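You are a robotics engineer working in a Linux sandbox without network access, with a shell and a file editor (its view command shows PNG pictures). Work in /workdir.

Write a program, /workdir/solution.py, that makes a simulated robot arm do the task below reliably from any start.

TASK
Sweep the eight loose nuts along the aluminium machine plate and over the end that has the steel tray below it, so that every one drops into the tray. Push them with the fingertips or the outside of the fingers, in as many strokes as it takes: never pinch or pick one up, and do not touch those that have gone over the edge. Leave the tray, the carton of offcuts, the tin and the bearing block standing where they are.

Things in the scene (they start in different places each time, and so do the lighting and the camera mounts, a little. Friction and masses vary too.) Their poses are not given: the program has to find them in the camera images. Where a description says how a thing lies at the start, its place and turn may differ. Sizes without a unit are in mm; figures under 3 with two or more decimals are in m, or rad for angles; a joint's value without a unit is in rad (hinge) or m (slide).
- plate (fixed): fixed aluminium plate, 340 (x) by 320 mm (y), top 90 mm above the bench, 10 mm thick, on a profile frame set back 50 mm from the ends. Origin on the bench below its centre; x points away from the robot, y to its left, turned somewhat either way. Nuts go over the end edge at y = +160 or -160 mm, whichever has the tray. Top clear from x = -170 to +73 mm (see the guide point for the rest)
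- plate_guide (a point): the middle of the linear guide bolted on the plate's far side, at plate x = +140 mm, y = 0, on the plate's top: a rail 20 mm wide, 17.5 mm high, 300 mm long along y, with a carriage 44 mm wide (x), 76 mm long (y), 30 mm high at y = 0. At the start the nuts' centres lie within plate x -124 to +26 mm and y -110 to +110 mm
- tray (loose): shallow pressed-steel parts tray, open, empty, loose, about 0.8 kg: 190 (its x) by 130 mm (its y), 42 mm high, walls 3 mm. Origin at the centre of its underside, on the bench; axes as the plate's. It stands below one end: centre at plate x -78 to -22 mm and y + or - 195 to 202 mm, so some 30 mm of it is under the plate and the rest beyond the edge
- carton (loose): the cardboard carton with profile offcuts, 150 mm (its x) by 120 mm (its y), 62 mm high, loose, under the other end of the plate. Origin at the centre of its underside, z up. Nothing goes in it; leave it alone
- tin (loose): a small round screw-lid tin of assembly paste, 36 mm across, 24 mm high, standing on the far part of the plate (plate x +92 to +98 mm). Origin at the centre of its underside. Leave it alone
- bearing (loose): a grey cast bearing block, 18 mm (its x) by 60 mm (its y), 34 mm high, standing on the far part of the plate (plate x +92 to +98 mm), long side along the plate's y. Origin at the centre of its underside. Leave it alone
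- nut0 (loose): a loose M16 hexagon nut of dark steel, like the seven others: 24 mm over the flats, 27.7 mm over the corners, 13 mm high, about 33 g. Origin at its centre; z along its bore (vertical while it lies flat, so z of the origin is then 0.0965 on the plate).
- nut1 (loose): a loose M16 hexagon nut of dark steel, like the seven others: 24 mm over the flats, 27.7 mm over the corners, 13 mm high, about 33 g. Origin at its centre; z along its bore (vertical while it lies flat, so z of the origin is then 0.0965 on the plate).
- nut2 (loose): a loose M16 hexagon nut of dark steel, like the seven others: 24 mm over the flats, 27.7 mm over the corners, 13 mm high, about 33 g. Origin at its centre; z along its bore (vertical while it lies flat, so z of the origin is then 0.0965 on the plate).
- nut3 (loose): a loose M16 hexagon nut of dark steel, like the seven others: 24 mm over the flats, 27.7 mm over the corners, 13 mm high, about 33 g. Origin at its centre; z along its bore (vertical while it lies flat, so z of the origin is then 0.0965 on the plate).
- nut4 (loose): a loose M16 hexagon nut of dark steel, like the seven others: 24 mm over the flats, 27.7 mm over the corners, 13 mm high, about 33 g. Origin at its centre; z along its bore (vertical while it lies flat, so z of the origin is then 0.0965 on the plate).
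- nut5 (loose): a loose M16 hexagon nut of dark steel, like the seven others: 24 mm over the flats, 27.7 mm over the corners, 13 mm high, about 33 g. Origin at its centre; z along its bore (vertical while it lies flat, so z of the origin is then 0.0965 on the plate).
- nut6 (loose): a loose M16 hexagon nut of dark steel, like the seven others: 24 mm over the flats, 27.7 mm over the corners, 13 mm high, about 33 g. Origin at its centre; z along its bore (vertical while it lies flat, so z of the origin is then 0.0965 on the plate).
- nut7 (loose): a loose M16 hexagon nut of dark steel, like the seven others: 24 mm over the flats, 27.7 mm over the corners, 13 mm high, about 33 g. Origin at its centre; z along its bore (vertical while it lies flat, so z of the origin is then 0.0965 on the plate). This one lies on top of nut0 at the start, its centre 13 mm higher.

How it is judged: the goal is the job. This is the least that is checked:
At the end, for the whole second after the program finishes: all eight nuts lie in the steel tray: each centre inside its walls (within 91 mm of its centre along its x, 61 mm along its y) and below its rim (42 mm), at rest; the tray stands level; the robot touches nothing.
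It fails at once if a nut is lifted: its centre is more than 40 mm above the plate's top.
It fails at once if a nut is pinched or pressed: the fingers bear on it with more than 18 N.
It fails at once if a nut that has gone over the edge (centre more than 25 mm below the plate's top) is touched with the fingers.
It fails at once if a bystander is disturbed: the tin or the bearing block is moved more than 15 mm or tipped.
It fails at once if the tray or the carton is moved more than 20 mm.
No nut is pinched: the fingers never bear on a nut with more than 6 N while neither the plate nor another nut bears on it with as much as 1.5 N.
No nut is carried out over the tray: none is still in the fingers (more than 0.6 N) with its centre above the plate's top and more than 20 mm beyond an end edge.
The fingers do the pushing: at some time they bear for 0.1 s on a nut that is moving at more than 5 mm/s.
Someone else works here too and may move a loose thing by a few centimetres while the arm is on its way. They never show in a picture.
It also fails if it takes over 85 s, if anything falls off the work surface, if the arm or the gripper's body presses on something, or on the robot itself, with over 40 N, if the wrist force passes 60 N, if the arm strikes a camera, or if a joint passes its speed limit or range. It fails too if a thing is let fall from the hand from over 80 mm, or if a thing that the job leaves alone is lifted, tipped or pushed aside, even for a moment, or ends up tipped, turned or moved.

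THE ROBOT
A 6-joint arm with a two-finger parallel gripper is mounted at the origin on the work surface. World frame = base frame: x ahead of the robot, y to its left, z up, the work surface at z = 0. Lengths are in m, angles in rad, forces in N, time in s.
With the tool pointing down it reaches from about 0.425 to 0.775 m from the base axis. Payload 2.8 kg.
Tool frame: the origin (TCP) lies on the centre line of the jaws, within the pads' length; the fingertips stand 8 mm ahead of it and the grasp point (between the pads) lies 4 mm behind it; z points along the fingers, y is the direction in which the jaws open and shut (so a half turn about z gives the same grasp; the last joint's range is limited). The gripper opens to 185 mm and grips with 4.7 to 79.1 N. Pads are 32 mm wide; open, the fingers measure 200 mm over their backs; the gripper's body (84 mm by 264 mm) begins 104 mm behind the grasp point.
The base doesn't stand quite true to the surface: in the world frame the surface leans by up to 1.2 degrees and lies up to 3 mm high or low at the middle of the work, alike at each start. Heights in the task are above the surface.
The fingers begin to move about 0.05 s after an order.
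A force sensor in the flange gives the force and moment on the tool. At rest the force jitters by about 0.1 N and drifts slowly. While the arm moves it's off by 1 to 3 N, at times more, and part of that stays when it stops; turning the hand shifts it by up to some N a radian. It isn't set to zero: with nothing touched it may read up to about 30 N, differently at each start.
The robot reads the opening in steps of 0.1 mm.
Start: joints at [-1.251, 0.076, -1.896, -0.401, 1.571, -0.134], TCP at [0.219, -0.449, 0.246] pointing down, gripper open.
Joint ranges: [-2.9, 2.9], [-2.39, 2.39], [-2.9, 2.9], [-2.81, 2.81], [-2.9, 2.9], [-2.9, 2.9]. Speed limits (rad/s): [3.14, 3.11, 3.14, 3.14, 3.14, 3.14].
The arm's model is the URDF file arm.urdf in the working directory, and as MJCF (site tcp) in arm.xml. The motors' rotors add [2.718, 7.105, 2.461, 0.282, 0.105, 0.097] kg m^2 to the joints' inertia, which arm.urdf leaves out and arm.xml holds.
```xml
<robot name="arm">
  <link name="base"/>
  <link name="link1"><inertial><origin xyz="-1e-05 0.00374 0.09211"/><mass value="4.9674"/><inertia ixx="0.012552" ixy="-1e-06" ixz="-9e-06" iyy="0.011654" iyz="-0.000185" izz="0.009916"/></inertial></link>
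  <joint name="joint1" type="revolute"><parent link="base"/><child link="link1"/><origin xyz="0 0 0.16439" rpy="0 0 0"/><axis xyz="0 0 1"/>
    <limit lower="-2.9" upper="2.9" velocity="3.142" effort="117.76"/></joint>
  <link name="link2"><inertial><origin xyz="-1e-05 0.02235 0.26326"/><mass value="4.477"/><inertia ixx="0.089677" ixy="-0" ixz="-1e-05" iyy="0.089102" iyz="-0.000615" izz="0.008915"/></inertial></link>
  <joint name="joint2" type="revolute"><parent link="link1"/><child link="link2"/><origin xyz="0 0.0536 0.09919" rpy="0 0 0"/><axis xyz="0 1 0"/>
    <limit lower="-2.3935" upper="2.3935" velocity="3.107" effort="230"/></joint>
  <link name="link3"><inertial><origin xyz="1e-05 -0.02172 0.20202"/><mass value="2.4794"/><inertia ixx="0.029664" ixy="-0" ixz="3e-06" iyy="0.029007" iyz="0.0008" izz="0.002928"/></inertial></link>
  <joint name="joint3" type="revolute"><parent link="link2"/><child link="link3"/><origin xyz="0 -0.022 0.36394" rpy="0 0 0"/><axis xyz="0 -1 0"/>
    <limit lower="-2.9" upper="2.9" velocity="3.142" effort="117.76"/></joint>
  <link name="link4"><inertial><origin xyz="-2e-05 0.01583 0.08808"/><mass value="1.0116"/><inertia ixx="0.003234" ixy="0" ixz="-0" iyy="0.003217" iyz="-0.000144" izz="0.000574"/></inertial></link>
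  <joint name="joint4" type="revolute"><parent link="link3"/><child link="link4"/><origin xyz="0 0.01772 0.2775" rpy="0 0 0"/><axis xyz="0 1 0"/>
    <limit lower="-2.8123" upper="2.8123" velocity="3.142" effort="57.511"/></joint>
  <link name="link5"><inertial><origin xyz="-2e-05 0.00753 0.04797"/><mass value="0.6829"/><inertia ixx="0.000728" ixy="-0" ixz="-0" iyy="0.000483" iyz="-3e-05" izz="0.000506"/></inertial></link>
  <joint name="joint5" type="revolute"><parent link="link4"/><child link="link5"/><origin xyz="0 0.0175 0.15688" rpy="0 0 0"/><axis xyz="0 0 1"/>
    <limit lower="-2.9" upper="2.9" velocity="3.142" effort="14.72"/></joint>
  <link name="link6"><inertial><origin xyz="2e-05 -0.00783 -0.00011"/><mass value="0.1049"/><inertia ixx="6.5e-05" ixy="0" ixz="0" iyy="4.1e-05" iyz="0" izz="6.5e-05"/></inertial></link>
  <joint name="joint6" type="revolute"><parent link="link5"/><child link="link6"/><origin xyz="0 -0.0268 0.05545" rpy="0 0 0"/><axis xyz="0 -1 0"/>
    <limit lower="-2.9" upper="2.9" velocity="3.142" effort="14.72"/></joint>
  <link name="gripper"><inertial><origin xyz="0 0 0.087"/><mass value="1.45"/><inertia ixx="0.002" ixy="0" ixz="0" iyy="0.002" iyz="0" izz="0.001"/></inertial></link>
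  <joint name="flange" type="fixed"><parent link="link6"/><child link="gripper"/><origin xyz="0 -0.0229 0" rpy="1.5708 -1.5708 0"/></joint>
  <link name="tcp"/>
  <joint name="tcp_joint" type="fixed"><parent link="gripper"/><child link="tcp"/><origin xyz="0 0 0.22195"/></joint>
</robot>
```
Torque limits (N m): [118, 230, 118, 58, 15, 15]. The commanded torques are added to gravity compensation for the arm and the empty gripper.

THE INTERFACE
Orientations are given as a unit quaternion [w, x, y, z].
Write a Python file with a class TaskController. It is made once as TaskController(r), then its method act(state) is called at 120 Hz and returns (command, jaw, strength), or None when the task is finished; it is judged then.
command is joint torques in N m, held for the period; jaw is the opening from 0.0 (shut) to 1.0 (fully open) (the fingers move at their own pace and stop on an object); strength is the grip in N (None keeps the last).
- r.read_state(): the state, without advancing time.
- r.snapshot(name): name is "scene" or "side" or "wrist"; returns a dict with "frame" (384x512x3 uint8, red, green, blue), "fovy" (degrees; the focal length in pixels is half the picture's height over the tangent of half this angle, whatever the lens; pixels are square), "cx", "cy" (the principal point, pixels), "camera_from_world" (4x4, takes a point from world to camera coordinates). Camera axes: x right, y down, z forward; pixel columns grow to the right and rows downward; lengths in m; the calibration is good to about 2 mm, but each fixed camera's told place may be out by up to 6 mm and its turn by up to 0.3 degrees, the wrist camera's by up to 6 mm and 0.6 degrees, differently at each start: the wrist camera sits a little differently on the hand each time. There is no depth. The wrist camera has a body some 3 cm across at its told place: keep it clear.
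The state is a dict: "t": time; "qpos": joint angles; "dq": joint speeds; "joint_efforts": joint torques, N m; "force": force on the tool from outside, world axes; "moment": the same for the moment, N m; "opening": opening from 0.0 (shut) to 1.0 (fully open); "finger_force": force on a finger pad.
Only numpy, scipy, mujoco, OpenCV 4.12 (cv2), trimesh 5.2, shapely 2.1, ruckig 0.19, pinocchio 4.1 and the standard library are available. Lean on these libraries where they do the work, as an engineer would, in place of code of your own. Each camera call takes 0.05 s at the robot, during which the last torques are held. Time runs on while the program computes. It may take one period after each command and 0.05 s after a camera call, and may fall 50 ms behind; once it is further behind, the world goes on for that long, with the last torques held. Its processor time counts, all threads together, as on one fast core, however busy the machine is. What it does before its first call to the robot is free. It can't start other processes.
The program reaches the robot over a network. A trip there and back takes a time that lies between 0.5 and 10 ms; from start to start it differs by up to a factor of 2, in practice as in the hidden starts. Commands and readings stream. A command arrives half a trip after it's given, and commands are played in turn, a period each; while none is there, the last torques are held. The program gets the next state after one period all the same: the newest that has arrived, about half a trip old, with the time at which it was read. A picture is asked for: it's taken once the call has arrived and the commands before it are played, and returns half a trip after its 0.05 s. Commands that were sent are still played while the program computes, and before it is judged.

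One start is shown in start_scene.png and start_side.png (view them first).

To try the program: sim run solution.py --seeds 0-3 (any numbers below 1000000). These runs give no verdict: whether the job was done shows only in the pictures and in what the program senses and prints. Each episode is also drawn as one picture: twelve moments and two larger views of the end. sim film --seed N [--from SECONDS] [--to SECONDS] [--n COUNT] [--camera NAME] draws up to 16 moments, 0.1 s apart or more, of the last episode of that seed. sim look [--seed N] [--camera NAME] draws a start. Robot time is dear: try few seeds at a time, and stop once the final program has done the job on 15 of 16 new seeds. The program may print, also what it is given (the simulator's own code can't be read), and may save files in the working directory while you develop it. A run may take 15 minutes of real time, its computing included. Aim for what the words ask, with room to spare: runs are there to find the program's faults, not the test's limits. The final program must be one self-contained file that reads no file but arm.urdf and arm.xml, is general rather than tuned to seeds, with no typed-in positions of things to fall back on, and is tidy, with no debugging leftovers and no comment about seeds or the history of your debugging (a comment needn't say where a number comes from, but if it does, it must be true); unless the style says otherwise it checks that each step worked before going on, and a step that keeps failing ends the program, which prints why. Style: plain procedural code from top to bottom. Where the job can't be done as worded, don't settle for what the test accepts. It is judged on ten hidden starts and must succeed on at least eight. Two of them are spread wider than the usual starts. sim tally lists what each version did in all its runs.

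```bash
cd /workdir; ls -la; cat arm.xml; sim --help; nproc
```

View /workdir/start_scene.png

View /workdir/start_side.png

```text
total 528
drwxr-xr-x  3 agent agent   4096 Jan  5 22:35 .
drwxr-xr-x 23 root  root    4096 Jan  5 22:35 ..
-rw-r--r--  1 agent agent   3038 Jan  1  1970 arm.urdf
-rw-r--r--  1 agent agent   2077 Jan  1  1970 arm.xml
drwxr-xr-x  2 agent agent   4096 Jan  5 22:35 pics
-rw-r--r--  1 agent agent 267483 Jan  1  1970 start_scene.png
-rw-r--r--  1 agent agent 249396 Jan  1  1970 start_side.png
<mujoco model="arm">
  <compiler angle="radian" eulerseq="XYZ"/>
  <worldbody>
    <body name="link1" pos="0 0 0.16439" euler="0 0 0">
      <joint name="joint1" axis="0 0 1" range="-2.9 2.9" armature="2.72"/>
      <inertial pos="-1e-05 0.00374 0.09211" mass="4.9674" fullinertia="0.012552 0.011654 0.009916 -1e-06 -9e-06 -0.000185"/>
      <body name="link2" pos="0 0.0536 0.09919" euler="0 0 0">
        <joint name="joint2" axis="0 1 0" range="-2.3935 2.3935" armature="7.1"/>
        <inertial pos="-1e-05 0.02235 0.26326" mass="4.477" fullinertia="0.089677 0.089102 0.008915 -0 -1e-05 -0.000615"/>
        <body name="link3" pos="0 -0.022 0.36394" euler="0 0 0">
          <joint name="joint3" axis="0 -1 0" range="-2.9 2.9" armature="2.46"/>
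          <inertial pos="1e-05 -0.02172 0.20202" mass="2.4794" fullinertia="0.029664 0.029007 0.002928 -0 3e-06 0.0008"/>
          <body name="link4" pos="0 0.01772 0.2775" euler="0 0 0">
            <joint name="joint4" axis="0 1 0" range="-2.8123 2.8123" armature="0.282"/>
            <inertial pos="-2e-05 0.01583 0.08808" mass="1.0116" fullinertia="0.003234 0.003217 0.000574 0 -0 -0.000144"/>
            <body name="link5" pos="0 0.0175 0.15688" euler="0 0 0">
              <joint name="joint5" axis="0 0 1" range="-2.9 2.9" armature="0.105"/>
              <inertial pos="-2e-05 0.00753 0.04797" mass="0.6829" fullinertia="0.000728 0.000483 0.000506 -0 -0 -3e-05"/>
              <body name="link6" pos="0 -0.0268 0.05545" euler="0 0 0">
                <joint name="joint6" axis="0 -1 0" range="-2.9 2.9" armature="0.0966"/>
                <inertial pos="2e-05 -0.00783 -0.00011" mass="0.1049" fullinertia="6.5e-05 4.1e-05 6.5e-05 0 0 0"/>
                <body name="gripper" pos="0 -0.0229 0" euler="1.5708 -1.5708 0">
                  <inertial pos="0 0 0.087" mass="1.45" diaginertia="0.002 0.002 0.001"/>
                  <site name="tcp" pos="0 0 0.22195"/>
                </body>
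              </body>
            </body>
          </body>
        </body>
      </body>
    </body>
  </worldbody>
</mujoco>usage: sim [-h] {run,look,film,tally} ...

positional arguments:
  {run,look,film,tally}

options:
  -h, --help            show this help message and exit
4
```

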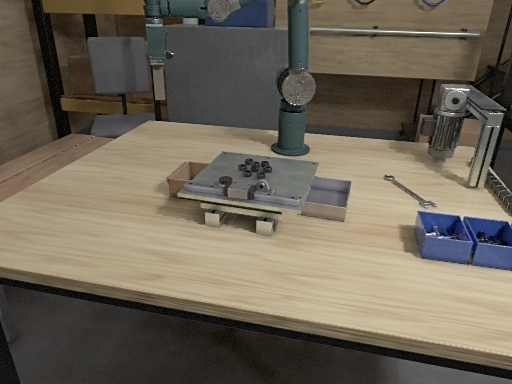

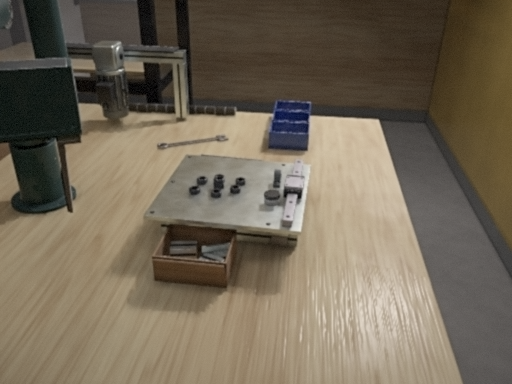

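```bash
cd /workdir; for c in run look film tally; do sim $c --help; done; sim look --seed 1; sim look --seed 2 --camera wrist; ls pics; python -V
```

```text
usage: sim run [-h] [--seeds SEEDS] [--film] program

positional arguments:
  program

options:
  -h, --help     show this help message and exit
  --seeds SEEDS
  --film
usage: sim look [-h] [--seed SEED] [--camera CAMERA]

options:
  -h, --help       show this help message and exit
  --seed SEED
  --camera CAMERA
usage: sim film [-h] [--seed SEED] [--from START] [--to STOP] [--n N]
                [--camera CAMERA]

options:
  -h, --help       show this help message and exit
  --seed SEED
  --from START
  --to STOP
  --n N
  --camera CAMERA
usage: sim tally [-h] [program]

positional arguments:
  program

options:
  -h, --help  show this help message and exit
picture: /workdir/pics/look_1.png
picture: /workdir/pics/look_2.png
look_1.png
look_2.png
Python 3.13.15
```

View /workdir/pics/look_1.png

View /workdir/pics/look_2.png

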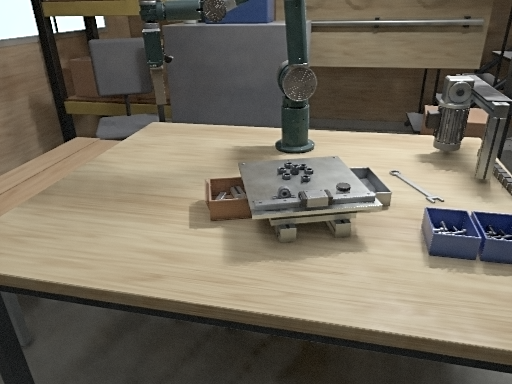

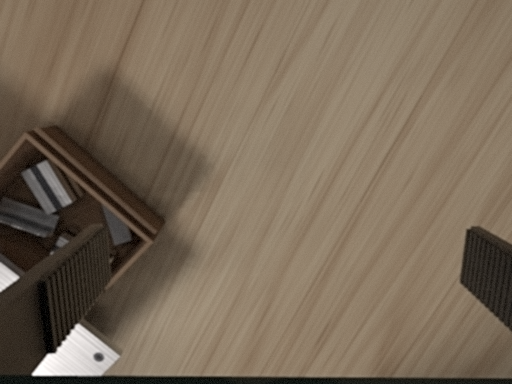

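```bash
cd /workdir; mkdir -p dev data; for s in 3 4 5 6 7 8 9 10 11; do sim look --seed $s >/dev/null; done
python -c "
import cv2,numpy as np
im=[cv2.imread(f'pics/look_{s}.png') for s in range(3,12)]
cv2.imwrite('dev/m.png',np.vstack([np.hstack(im[i:i+3]) for i in (0,3,6)]))"
cat > dev/probe.py <<'E'
import numpy as np, mujoco
np.set_printoptions(precision=4,suppress=True)
class TaskController:
    def __init__(s,r):
        m=mujoco.MjModel.from_xml_path('arm.xml');d=mujoco.MjData(m)
        st=r.read_state();print(st)
        d.qpos[:]=st['qpos'];mujoco.mj_forward(m,d)
        T=np.eye(4);T[:3,:3]=d.site_xmat[0].reshape(3,3);T[:3,3]=d.site_xpos[0];print(T)
        for n in('scene','side','wrist'):
            p=r.snapshot(n);print(n,{k:v for k,v in p.items() if k not in('frame','camera_from_world')});W=np.linalg.inv(p['camera_from_world']);print(W)
        print(np.linalg.inv(T)@W)
    def act(s,st): return None
E
sim run dev/probe.py --seeds 0
```

View /workdir/dev/m.png

```text
seed 0: ran (1.47 s)
  peaks (forces smoothed over 0.04 s; joint_speed as a share of its limit): {'wrist_N': 0.05, 'joint_speed': 0.0}
  printed:
    {'t': 0.0, 'qpos': array([-1.251 ,  0.0767, -1.8964, -0.4005,  1.5708, -0.134 ]), 'dq': array([ 0.0008, -0.0005, -0.0016, -0.0007, -0.0013, -0.0001]), 'joint_efforts': array([ -0.0155, -20.9616,  17.9415,  -5.3633,  -0.013 ,   0.0016]), 'force': array([  9.0652,  17.5268, -29.364 ]), 'moment': array([ 0.5473, -0.032 ,  0.1513]), 'finger_force': 0.0, 'opening': 0.9997778740925345}
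    [[ 0.4384 -0.8988 -0.0006  0.2191]
     [-0.8988 -0.4384  0.0018 -0.449 ]
     [-0.0019 -0.0003 -1.      0.2457]
     [ 0.      0.      0.      1.    ]]
    scene {'fovy': 51.530365864833115, 'cx': 254.6923044198057, 'cy': 188.60402691214892}
    [[-0.2087  0.4139 -0.8861  1.5363]
     [ 0.9779  0.0807 -0.1927  0.1859]
     [-0.0083 -0.9068 -0.4216  0.5548]
     [ 0.      0.      0.      1.    ]]
    side {'fovy': 44.083079095764475, 'cx': 256.4729125753228, 'cy': 186.43461728489856}
    [[ 0.9937  0.0541 -0.0986  0.6682]
     [ 0.1124 -0.5019  0.8576 -1.0149]
     [-0.0031 -0.8632 -0.5048  0.6715]
     [ 0.      0.      0.      1.    ]]
    wrist {'fovy': 48.33811233849276, 'cx': 254.22207408461855, 'cy': 195.5736530292993}
    [[-0.8987 -0.4258 -0.105   0.2668]
     [-0.4386  0.8716  0.2189 -0.5135]
     [-0.0017  0.2428 -0.9701  0.4465]
     [ 0.      0.      0.      1.    ]]
    [[ 0.0002 -0.9705 -0.241   0.0786]
     [ 1.      0.0006 -0.0014 -0.0147]
     [ 0.0015 -0.241   0.9705 -0.2009]
     [ 0.      0.      0.      1.    ]]
1 run
```

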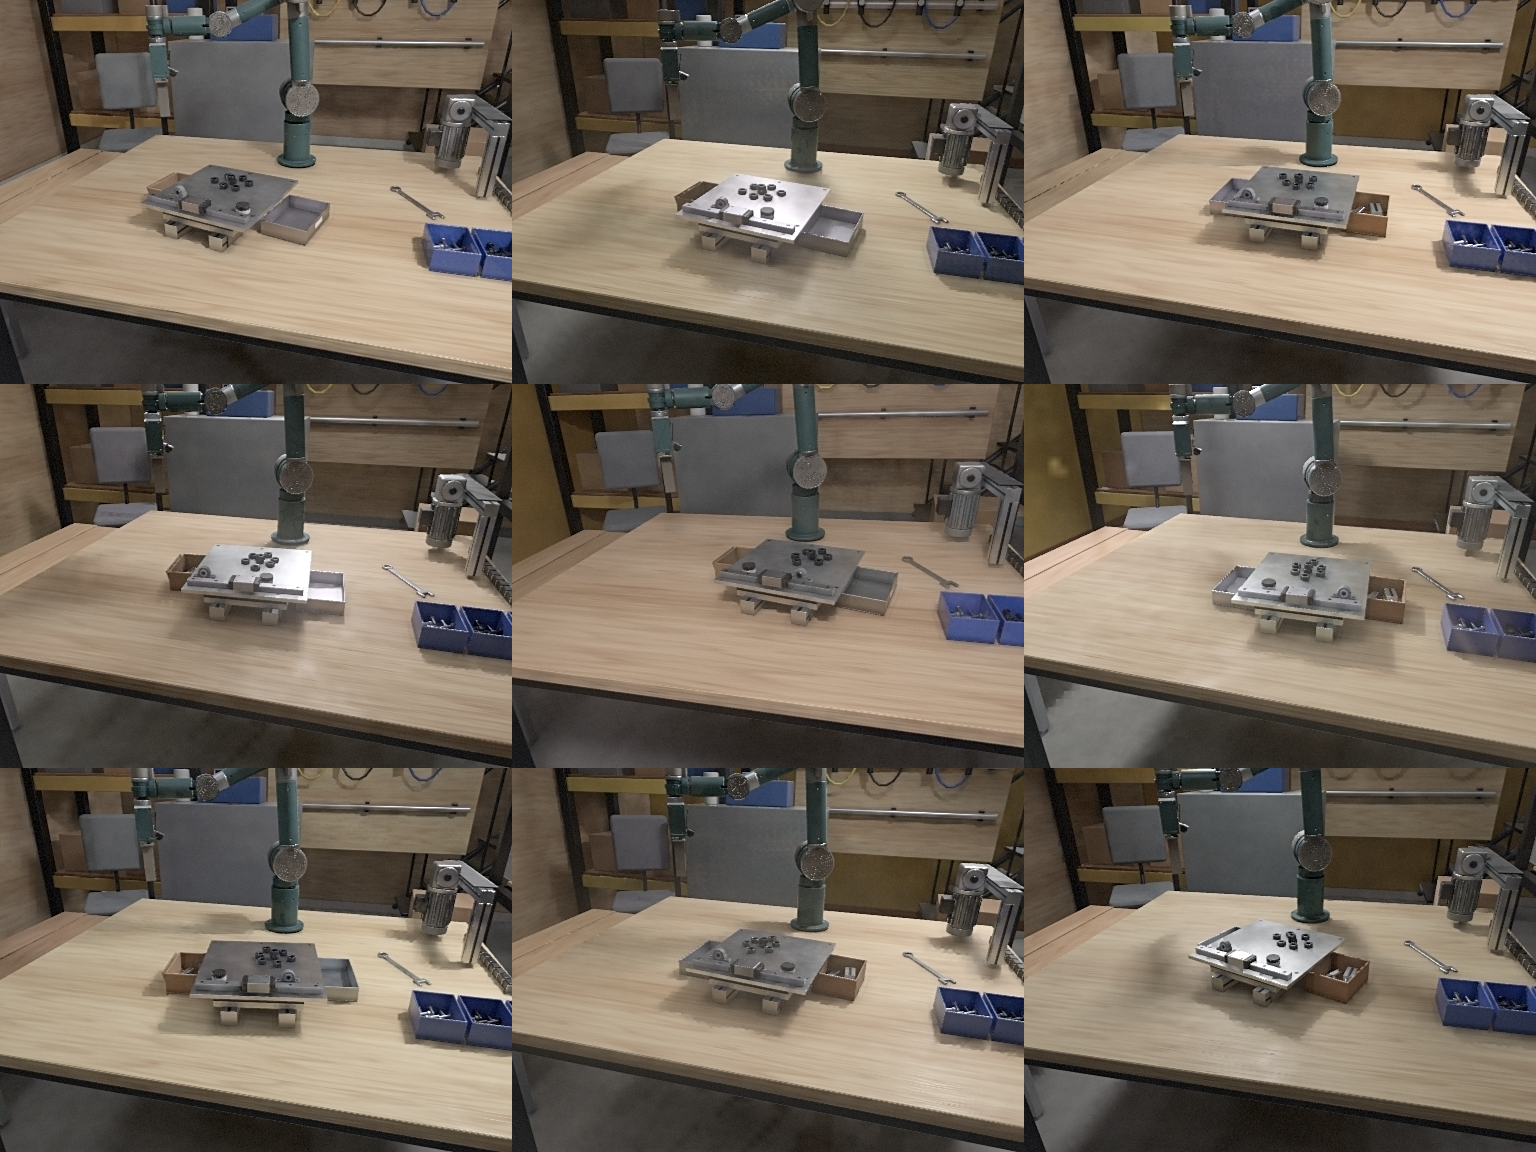

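```bash
cd /workdir; cat > dev/collect.py <<'E'
import numpy as np, mujoco, ruckig, pickle, time
from types import SimpleNamespace
from scipy.spatial.transform import Rotation
np.set_printoptions(precision=4,suppress=True,linewidth=150)
DT=1/120
M=mujoco.MjModel.from_xml_path('arm.xml');M.opt.gravity[:]=0;D=mujoco.MjData(M)
def fk(q):
    D.qpos[:]=q;mujoco.mj_kinematics(M,D);mujoco.mj_comPos(M,D)
    T=np.eye(4);T[:3,:3]=D.site_xmat[0].reshape(3,3);T[:3,3]=D.site_xpos[0]
    J=np.zeros((6,6));mujoco.mj_jacSite(M,D,J[:3],J[3:],0);return T,J
def ik(p,q):
    c,s=np.cos(p[3]),np.sin(p[3]);R=np.array([[c,s,0],[s,-c,0],[0,0,-1]])
    for _ in range(3):
        T,J=fk(q);e=np.r_[p[:3]-T[:3,3],.5*np.cross(T[:3,:3].T,R.T).sum(0)];q=q+np.linalg.solve(J,e)
    return q,J
W=np.array([26,26,26,28,32,32.])
def tick(a,p,v):
    q,J=ik(p,a.q);dq=np.linalg.solve(J,np.r_[v[:3],0,0,v[3]]);ddq=(dq-a.dq)/DT
    e=a.q-a.s['qpos'];de=a.dq-a.s['dq']
    a.q,a.dq,a.p=q,dq,p
    a.i+=e*DT
    D.qpos[:]=q;D.qvel[:]=dq;D.qacc[:]=ddq+W*W*(e+5*a.i)+1.6*W*de;mujoco.mj_inverse(M,D)
    tau=np.clip(D.qfrc_inverse,-np.array([118,230,118,58,15,15]),[118,230,118,58,15,15])
    a.log.append(np.r_[a.s['t'],p,fk(a.s['qpos'])[0][:3,3],e,dq,tau,a.s['force'],a.s['dq'],a.s['qpos'],ddq])
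    a.s=yield tau,a.jaw,10.
def move(a,g,v=.5,acc=2.):
    i=ruckig.InputParameter(4);i.current_position=list(a.p);i.target_position=list(g)
    i.max_velocity=[v]*3+[2.];i.max_acceleration=[acc]*3+[6];i.max_jerk=[acc*8]*3+[50];i.synchronization=ruckig.Synchronization.Phase
    tr=ruckig.Trajectory(4);ruckig.Ruckig(4).calculate(i,tr)
    for t in np.arange(DT,tr.duration+DT,DT):
        p,vv,_=tr.at_time(min(t,tr.duration));yield from tick(a,np.array(p),np.array(vv))
def hold(a,T):
    for _ in range(int(T/DT)): yield from tick(a,a.p,np.zeros(4))
def job(r):
    s=yield
    T=fk(s['qpos'])[0]
    a=SimpleNamespace(s=s,q=np.array(s['qpos']),dq=np.zeros(6),i=np.zeros(6),p=np.r_[T[:3,3],np.arctan2(T[1,0],T[0,0])],jaw=0.,log=[])
    pics=[r.snapshot('scene'),r.snapshot('side')]
    for g in [(.45,-.25,.38,-.5),(.56,0,.42,0),(.56,-.08,.3,-1.2),(.56,.08,.3,1.2),(.52,.06,.24,0),(.52,-.06,.24,0),(.52,-.06,.16,0)]:
        yield from move(a,g);yield from hold(a,.3)
        p=r.snapshot('wrist');p['T']=fk(a.s['qpos'])[0];pics.append(p)
        print(round(a.s['t'],2),p['T'][:3,3]-g[:3],(np.linalg.inv(p['T'])@np.linalg.inv(p['camera_from_world']))[:3,3],a.q)
        yield from hold(a,.1)
    pickle.dump((pics,np.array(a.log)),open(f"data/c_{pics[0]['fovy']:.4f}.pkl",'wb'));print(pics[0]['fovy'],p['fovy'],p['cx'],p['cy'])
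class TaskController:
    def __init__(s,r): s.g=job(r);next(s.g)
    def act(s,st):
        try: return s.g.send(st)
        except StopIteration: return None
E
time sim run dev/collect.py --seeds 0; ls data pics
```

```text
seed 0: ran (11.33 s)
  peaks (forces smoothed over 0.04 s; joint_speed as a share of its limit): {'wrist_N': 4.48, 'joint_speed': 0.62}
  printed:
    1.25 [-0.0001  0.0007  0.0001] [ 0.0786 -0.0147 -0.2009] [-0.6373  0.0597 -1.4217  0.0894  1.5708 -0.1373]
    2.6 [-0.      0.0004  0.0001] [ 0.0786 -0.0147 -0.2009] [-0.1196  0.2095 -1.0985  0.2628  1.5708 -0.1196]
    4.12 [ 0.0002 -0.0001 -0.0001] [ 0.0786 -0.0147 -0.2009] [-0.2603  0.2105 -1.5335 -0.1732  1.5708  0.9397]
    6.24 [0.001  0.0001 0.0006] [ 0.0786 -0.0146 -0.2009] [ 0.0235  0.2105 -1.5335 -0.1733  1.5708 -1.1765]
    7.76 [ 0.0001 -0.     -0.    ] [ 0.0786 -0.0146 -0.2009] [-0.0131  0.146  -1.8403 -0.4154  1.5708 -0.0131]
    8.86 [ 0.0002 -0.0003  0.0002] [ 0.0786 -0.0146 -0.2009] [-0.2429  0.146  -1.8403 -0.4154  1.5708 -0.2429]
    9.87 [ 0.0002 -0.0003 -0.    ] [ 0.0786 -0.0146 -0.2009] [-0.2429  0.272  -2.0164 -0.7177  1.5708 -0.2429]
    51.530365864833115 48.33811233849276 254.22207408461855 195.5736530292993
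seed 0 drawn, picture: /workdir/pics/film_2_0.png
1 run
data:
c_51.5304.pkl

pics:
film_2_0.png
look_1.png
look_10.png
look_11.png
look_2.png
look_3.png
look_4.png
look_5.png
look_6.png
look_7.png
look_8.png
look_9.png

real	0m12.300s
user	0m0.022s
sys	0m0.013s
```

```bash
cd /workdir; cat > dev/show.py <<'E'
import pickle,sys,cv2,numpy as np
pics,log=pickle.load(open(sys.argv[1],'rb'))
im=[p['frame'][...,::-1] for p in pics]
cv2.imwrite('dev/m.png',np.vstack([np.hstack(im[i:i+3]) for i in (0,3,6)]))
np.set_printoptions(precision=2,suppress=True,linewidth=200)
for l in log[::18]: print(round(l[0],2),l[8:14]*1000,l[14:20],l[20:26],l[26:29])
E
python dev/show.py data/c_51.5304.pkl; python -c "import matplotlib"
```

View /workdir/dev/m.png

```text
0.0 [0. 0. 0. 0. 0. 0.] [ 0. -0.  0.  0.  0. -0.] [ 0.49 -0.78  0.33  0.02  0.02 -0.  ] [  9.07  17.53 -29.36]
0.26 [ 2.26 -1.59  2.51 10.11  0.13 -1.72] [ 0.48 -0.28  0.13  0.41  0.   -0.03] [ 26.19 -33.66  16.94   4.75   0.71  -0.39] [  5.19  15.02 -31.45]
0.41 [ 1.26 -0.25  4.16  9.19  0.07 -5.37] [ 1.24 -0.37  0.64  1.01  0.   -0.  ] [20.08  2.89 21.6   4.35  0.53 -0.7 ] [  4.66  15.66 -30.01]
0.56 [ 1.17  0.52  2.8   4.32 -0.   -0.34] [ 1.37  0.1   1.16  1.05 -0.    0.03] [10.15 34.15 21.14  3.8   0.3  -0.43] [  6.33  17.62 -32.78]
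0.71 [ 0.01  2.5   1.19 -0.17 -0.17  1.55] [ 0.87  0.35  1.06  0.71  0.   -0.02] [-11.44   7.66  -2.74   3.24  -0.31  -0.4 ] [  7.51  19.59 -27.27]
0.86 [-0.48  0.95 -0.75 -2.83 -0.1  -1.19] [ 0.12  0.07  0.18  0.11  0.   -0.01] [-5.1  -1.91 -4.01  2.39 -0.16 -0.59] [  7.89  17.68 -28.26]
1.01 [-0.95  0.06 -1.63 -3.09  0.02 -1.48] [0. 0. 0. 0. 0. 0.] [ 4.08  8.88  6.12  2.28  0.11 -0.71] [  5.73  17.05 -29.96]
1.16 [-1.   -0.14 -1.67 -3.08 -0.02 -1.46] [0. 0. 0. 0. 0. 0.] [ 2.75  9.53  4.08  1.74  0.07 -0.82] [  5.45  16.72 -29.9 ]
1.38 [-0.98 -0.13 -1.68 -3.07 -0.01  0.38] [0. 0. 0. 0. 0. 0.] [ 0.9   9.23  1.95  1.23  0.02 -0.69] [  5.74  16.82 -29.45]
1.52 [ 1.28 -0.94 -0.56 -1.17  0.11  0.68] [ 0.23 -0.02  0.04  0.06 -0.    0.01] [21.98 -9.31  9.01  1.71  0.61 -0.57] [  3.21  14.11 -29.07]
1.68 [ 0.95 -1.94  1.58  5.42  0.14  4.77] [ 0.87  0.02  0.26  0.24 -0.    0.05] [22.12 -1.15 14.48  3.26  0.62  0.24] [  3.33  12.98 -29.9 ]
1.82 [0.72 2.05 1.83 1.95 0.02 8.45] [ 1.06  0.27  0.58  0.32 -0.    0.06] [ 8.73 25.42 14.54  3.16  0.28  0.72] [  4.23  16.54 -29.11]
1.98 [ 0.22  1.06  1.28  0.95 -0.05  3.13] [ 0.94  0.48  0.84  0.36 -0.    0.01] [-1.51 16.   10.5   3.23  0.    0.66] [  4.32  16.24 -29.27]
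2.12 [-0.24  0.29  0.16 -0.22 -0.1   0.4 ] [ 0.37  0.26  0.45  0.18  0.   -0.02] [-7.61 -7.07 -1.49  2.66 -0.23  0.59] [  3.94  18.35 -29.27]
2.28 [-0.44 -0.02 -0.81 -1.22 -0.02 -0.9 ] [ 0.  0.  0.  0.  0. -0.] [4.15 8.85 6.06 2.6  0.11 0.5 ] [  2.99  16.07 -29.45]
2.42 [-0.75 -0.34 -1.17 -1.23 -0.02 -0.87] [0. 0. 0. 0. 0. 0.] [3.79 9.79 5.5  2.49 0.1  0.44] [  2.71  15.29 -29.67]
2.58 [-0.76 -0.34 -1.15 -1.21 -0.   -0.87] [0. 0. 0. 0. 0. 0.] [2.47 7.99 4.14 2.27 0.06 0.38] [  3.05  15.   -29.77]
2.78 [-0.75 -0.34 -1.21 -1.26  0.   -0.77] [-0.   -0.   -0.01 -0.01 -0.    0.02] [ 0.27  6.26 -0.48  1.98  0.    0.52] [  3.34  15.06 -30.26]
2.93 [ -2.49  -2.68  -6.32 -14.61  -0.02   3.52] [-0.09 -0.05 -0.34 -0.29 -0.    0.65] [ -8.06 -17.15 -15.69  -4.67  -0.24   1.45] [  3.6   16.8  -29.84]
3.08 [-1.09 -1.4  -3.75 -9.45 -0.02  3.41] [-0.19 -0.08 -0.7  -0.62  0.    1.45] [ -8.1   -8.05 -16.25  -3.72  -0.25   1.75] [  4.72  17.9  -27.87]
3.23 [-0.36 -0.43 -1.59 -4.12 -0.    2.43] [-0.24 -0.02 -0.74 -0.73  0.    1.76] [-5.6  -6.47 -8.8  -3.62 -0.18  1.34] [  5.91  16.6  -30.17]
3.38 [-0.05  2.38  0.07 -2.3  -0.    1.09] [-0.23  0.06 -0.64 -0.7   0.    1.74] [-4.78 20.28 -7.44 -3.27 -0.13  1.16] [  6.37  17.71 -29.41]
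3.53 [ 0.07  1.75  0.77 -0.43  0.03 -0.78] [-0.15  0.07 -0.37 -0.44  0.    1.11] [-2.7   7.43 -3.05 -2.99 -0.08  0.59] [  9.23  17.69 -31.23]
3.68 [ 0.17  0.62  0.99  1.28  0.02 -2.38] [-0.04  0.03 -0.1  -0.12  0.    0.32] [-2.32  5.27 -1.66 -2.61 -0.07  0.3 ] [  9.44  17.27 -30.11]
3.83 [ 0.08  0.19  0.79  1.6   0.   -2.3 ] [0. 0. 0. 0. 0. 0.] [-5.19  9.94 -6.4  -2.58 -0.15  0.66] [  9.25  17.38 -28.96]
3.98 [ 0.08 -0.02  0.8   1.59 -0.01 -2.3 ] [0. 0. 0. 0. 0. 0.] [-4.64  9.44 -5.21 -2.33 -0.13  0.49] [  9.41  17.47 -29.21]
4.2 [ 0.06 -0.01  0.81  1.61  0.01 -2.28] [0. 0. 0. 0. 0. 0.] [-4.53  9.38 -4.23 -2.05 -0.13  0.31] [  9.19  17.72 -29.14]
4.35 [ 0.34 -0.08  0.71  1.57  0.   -4.49] [ 0.02 -0.   -0.   -0.   -0.   -0.12] [-0.18  7.11 -4.03 -1.77 -0.   -0.89] [  9.28  17.41 -29.  ]
4.5 [ 2.8  -1.95 -1.24  1.06  0.02 -8.19] [ 0.11 -0.02 -0.03 -0.01 -0.   -0.88] [  8.54 -15.13  -7.71  -1.87   0.24  -1.54] [  9.19  16.45 -29.33]
4.65 [ 1.1  -1.65 -0.95 -0.19 -0.02 -5.  ] [ 0.21 -0.04 -0.05 -0.01 -0.   -1.63] [  7.23 -10.4   -6.75  -2.19   0.19  -1.6 ] [  8.56  17.2  -29.81]
4.8 [ 0.42 -0.5  -0.45 -1.49 -0.01 -2.75] [ 0.23 -0.03 -0.03 -0.01 -0.   -1.77] [ 5.53 -8.99 -6.38 -2.7   0.14 -1.34] [  6.01  16.81 -30.21]
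4.95 [ 0.15 -0.11 -0.19 -1.68  0.01 -1.  ] [ 0.24 -0.01 -0.02 -0.   -0.   -1.76] [ 5.6  -9.   -6.34 -2.6   0.15 -1.32] [  5.23  16.43 -29.73]
5.1 [ 0.08  0.    0.06 -0.01  0.   -0.38] [ 0.24 -0.   -0.   -0.    0.   -1.76] [ 5.71 -9.15 -6.1  -2.68  0.15 -1.33] [  2.31  15.31 -30.54]
5.25 [ 0.02  0.85  1.11  0.29  0.   -0.11] [ 0.24  0.01  0.02  0.    0.   -1.76] [ 5.7   0.92 -2.11 -2.69  0.17 -1.33] [  2.24  11.67 -29.07]
5.4 [ 0.12  2.71  4.59  1.   -0.   -0.02] [ 0.24  0.03  0.03  0.01  0.   -1.76] [ 5.88 12.44  9.54 -2.98  0.18 -1.34] [  0.98  12.61 -31.38]
5.55 [-0.01  1.14  2.92  2.27 -0.02  0.39] [ 0.22  0.04  0.05  0.01  0.   -1.64] [ 3.88  9.57  6.78 -1.97  0.11 -0.94] [  2.33  11.12 -28.  ]
5.7 [-0.06  0.22  1.17  3.55 -0.01  1.58] [ 0.12  0.02  0.03  0.01  0.   -0.89] [ 2.48  8.97  6.27 -0.96  0.06 -0.5 ] [  2.72   9.69 -29.37]
5.85 [-0.17 -0.03  0.61  4.19 -0.02  2.61] [ 0.02  0.    0.01  0.    0.   -0.14] [ 3.11  9.61  6.2   0.06  0.09 -0.44] [  3.24   9.01 -29.69]
6.0 [-0.07 -0.08  0.46  4.23  0.01  2.35] [0. 0. 0. 0. 0. 0.] [ 5.06  9.85  6.58  1.02  0.13 -0.61] [  3.66   8.54 -29.34]
6.15 [-0.1  -0.08  0.5   4.24  0.01  2.34] [0. 0. 0. 0. 0. 0.] [ 4.67  9.84  6.79  1.97  0.13 -0.43] [  3.56   8.37 -29.82]
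6.36 [-0.09 -0.08  0.45  4.2  -0.01  2.34] [0. 0. 0. 0. 0. 0.] [ 4.84 10.43  6.74  2.96  0.14 -0.26] [  3.31   8.51 -29.86]
6.51 [-0.38 -0.86 -2.43  0.32  0.01  9.69] [-0.01 -0.02 -0.09 -0.07 -0.    0.33] [  2.25  -2.88 -12.84   2.37   0.06   1.67] [  2.58   8.47 -29.64]
6.66 [ -2.97  -2.52  -6.43 -15.94  -0.02   7.15] [-0.04 -0.08 -0.34 -0.25 -0.    1.2 ] [ -7.43 -13.64 -13.12  -3.82  -0.23   1.71] [  3.75  10.32 -29.42]
6.81 [-1.41 -0.88 -2.92 -8.25  0.    4.44] [-0.06 -0.12 -0.51 -0.4  -0.    1.91] [ -5.    -9.93 -10.03  -3.2   -0.16   1.56] [  3.01   9.84 -29.35]
6.96 [-0.51 -0.28 -1.13 -2.88  0.01  2.32] [-0.06 -0.1  -0.5  -0.4  -0.    1.94] [-4.94 -9.2  -9.08 -3.15 -0.14  1.39] [  1.89  12.35 -29.09]
7.11 [-0.2   0.01 -0.05 -0.7   0.01  0.08] [-0.05 -0.07 -0.41 -0.34 -0.    1.61] [-4.34 -8.23 -4.35 -2.94 -0.13  0.71] [  2.05  14.8  -29.3 ]
7.26 [-0.04  0.03  0.38  0.57 -0.02 -1.93] [-0.02 -0.03 -0.18 -0.15 -0.    0.74] [-4.42 -8.37 -3.39 -2.65 -0.13  0.4 ] [  2.58  15.44 -29.73]
7.41 [ 0.    0.07  0.58  1.03  0.   -2.64] [-0.   -0.   -0.01 -0.01 -0.    0.03] [-4.54 -9.82 -5.49 -2.61 -0.14  0.55] [  3.14  15.23 -29.22]
7.56 [ 0.02  0.08  0.59  1.   -0.02 -2.51] [0. 0. 0. 0. 0. 0.] [-4.72 -9.61 -6.29 -2.5  -0.15  0.56] [  3.81  15.2  -29.33]
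7.71 [ 0.02  0.07  0.59  1.    0.   -2.5 ] [0. 0. 0. 0. 0. 0.] [-4.92 -9.35 -5.16 -2.36 -0.15  0.37] [  3.51  15.35 -29.28]
7.92 [ 0.03  0.06  0.6   1.02 -0.01 -2.5 ] [-0. -0. -0. -0.  0. -0.] [-5.16 -9.19 -4.6  -2.16 -0.16  0.18] [  3.66  15.47 -29.26]
8.07 [-0.53 -0.16 -0.54  0.48 -0.11 -9.7 ] [-0.37 -0.05 -0.06 -0.01  0.   -0.37] [-20.74 -11.65  -8.24  -2.13  -0.6   -1.25] [  3.62  20.19 -29.74]
8.22 [-0.2   0.02 -0.33 -0.79 -0.02 -5.12] [-0.73 -0.01 -0.01 -0.    0.   -0.73] [-8.13 -3.5  -4.34 -2.41 -0.26 -0.98] [  2.85  16.51 -28.58]
8.38 [ 0.1   3.11  5.12  0.52  0.12 -1.42] [-0.41  0.05  0.06  0.01  0.   -0.41] [ 7.8   9.59  8.91 -2.74  0.22 -0.46] [  2.31  11.78 -30.14]
8.52 [0.06 1.56 3.21 1.36 0.02 0.49] [-0.01  0.    0.    0.    0.   -0.01] [-2.93  8.25  6.02 -2.27 -0.08 -0.65] [  2.92  15.03 -29.65]
8.68 [ 0.56  0.41  1.01  1.38 -0.    0.76] [0. 0. 0. 0. 0. 0.] [-4.38  9.52  6.27 -1.93 -0.12 -0.67] [  3.06  15.49 -29.89]
8.82 [ 0.53  0.11  0.39  1.38 -0.02  0.78] [0. 0. 0. 0. 0. 0.] [-3.51  9.48  6.58 -1.66 -0.09 -0.61] [  3.03  15.68 -29.58]
9.03 [ 0.53  0.05  0.16  1.31 -0.02  0.76] [-0.    0.01 -0.01 -0.02  0.   -0.  ] [-2.48 15.46  2.8  -1.51 -0.06 -0.55] [  3.22  15.56 -29.36]
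9.18 [ 0.53  0.1  -6.22 -7.54  0.    0.74] [-0.    0.28 -0.53 -0.82 -0.   -0.  ] [ -1.63  34.1  -20.53  -4.46  -0.05  -0.5 ] [  3.29  14.85 -25.59]
9.33 [ 0.56  0.1  -3.05 -5.55  0.    0.78] [-0.    0.47 -0.56 -1.03  0.   -0.  ] [-0.01  5.91 -1.84 -3.76 -0.02 -0.43] [  3.89  15.35 -30.74]
9.48 [ 0.55  0.32 -0.54 -0.06 -0.02  0.77] [-0.    0.08 -0.07 -0.15 -0.   -0.  ] [ 1.26 -4.94 -0.84 -2.26  0.02 -0.38] [  3.62  15.26 -30.84]
9.63 [ 0.54 -0.29  0.83  2.55 -0.    0.75] [0. 0. 0. 0. 0. 0.] [ 1.94  8.84 -5.93 -2.58  0.05 -0.33] [  3.41  15.44 -29.57]
9.78 [ 0.54 -0.38  0.84  2.52 -0.03  0.77] [0. 0. 0. 0. 0. 0.] [ 2.98  8.13 -5.22 -2.08  0.07 -0.26] [  3.21  14.98 -29.36]
9.99 [ 0.51 -0.39  0.83  2.54 -0.    0.76] [0. 0. 0. 0. 0. 0.] [ 3.89  6.61 -4.23 -1.61  0.1  -0.22] [  3.28  15.12 -29.13]
Traceback (most recent call last):
  File "<string>", line 1, in <module>
    import matplotlib
ModuleNotFoundError: No module named 'matplotlib'
```

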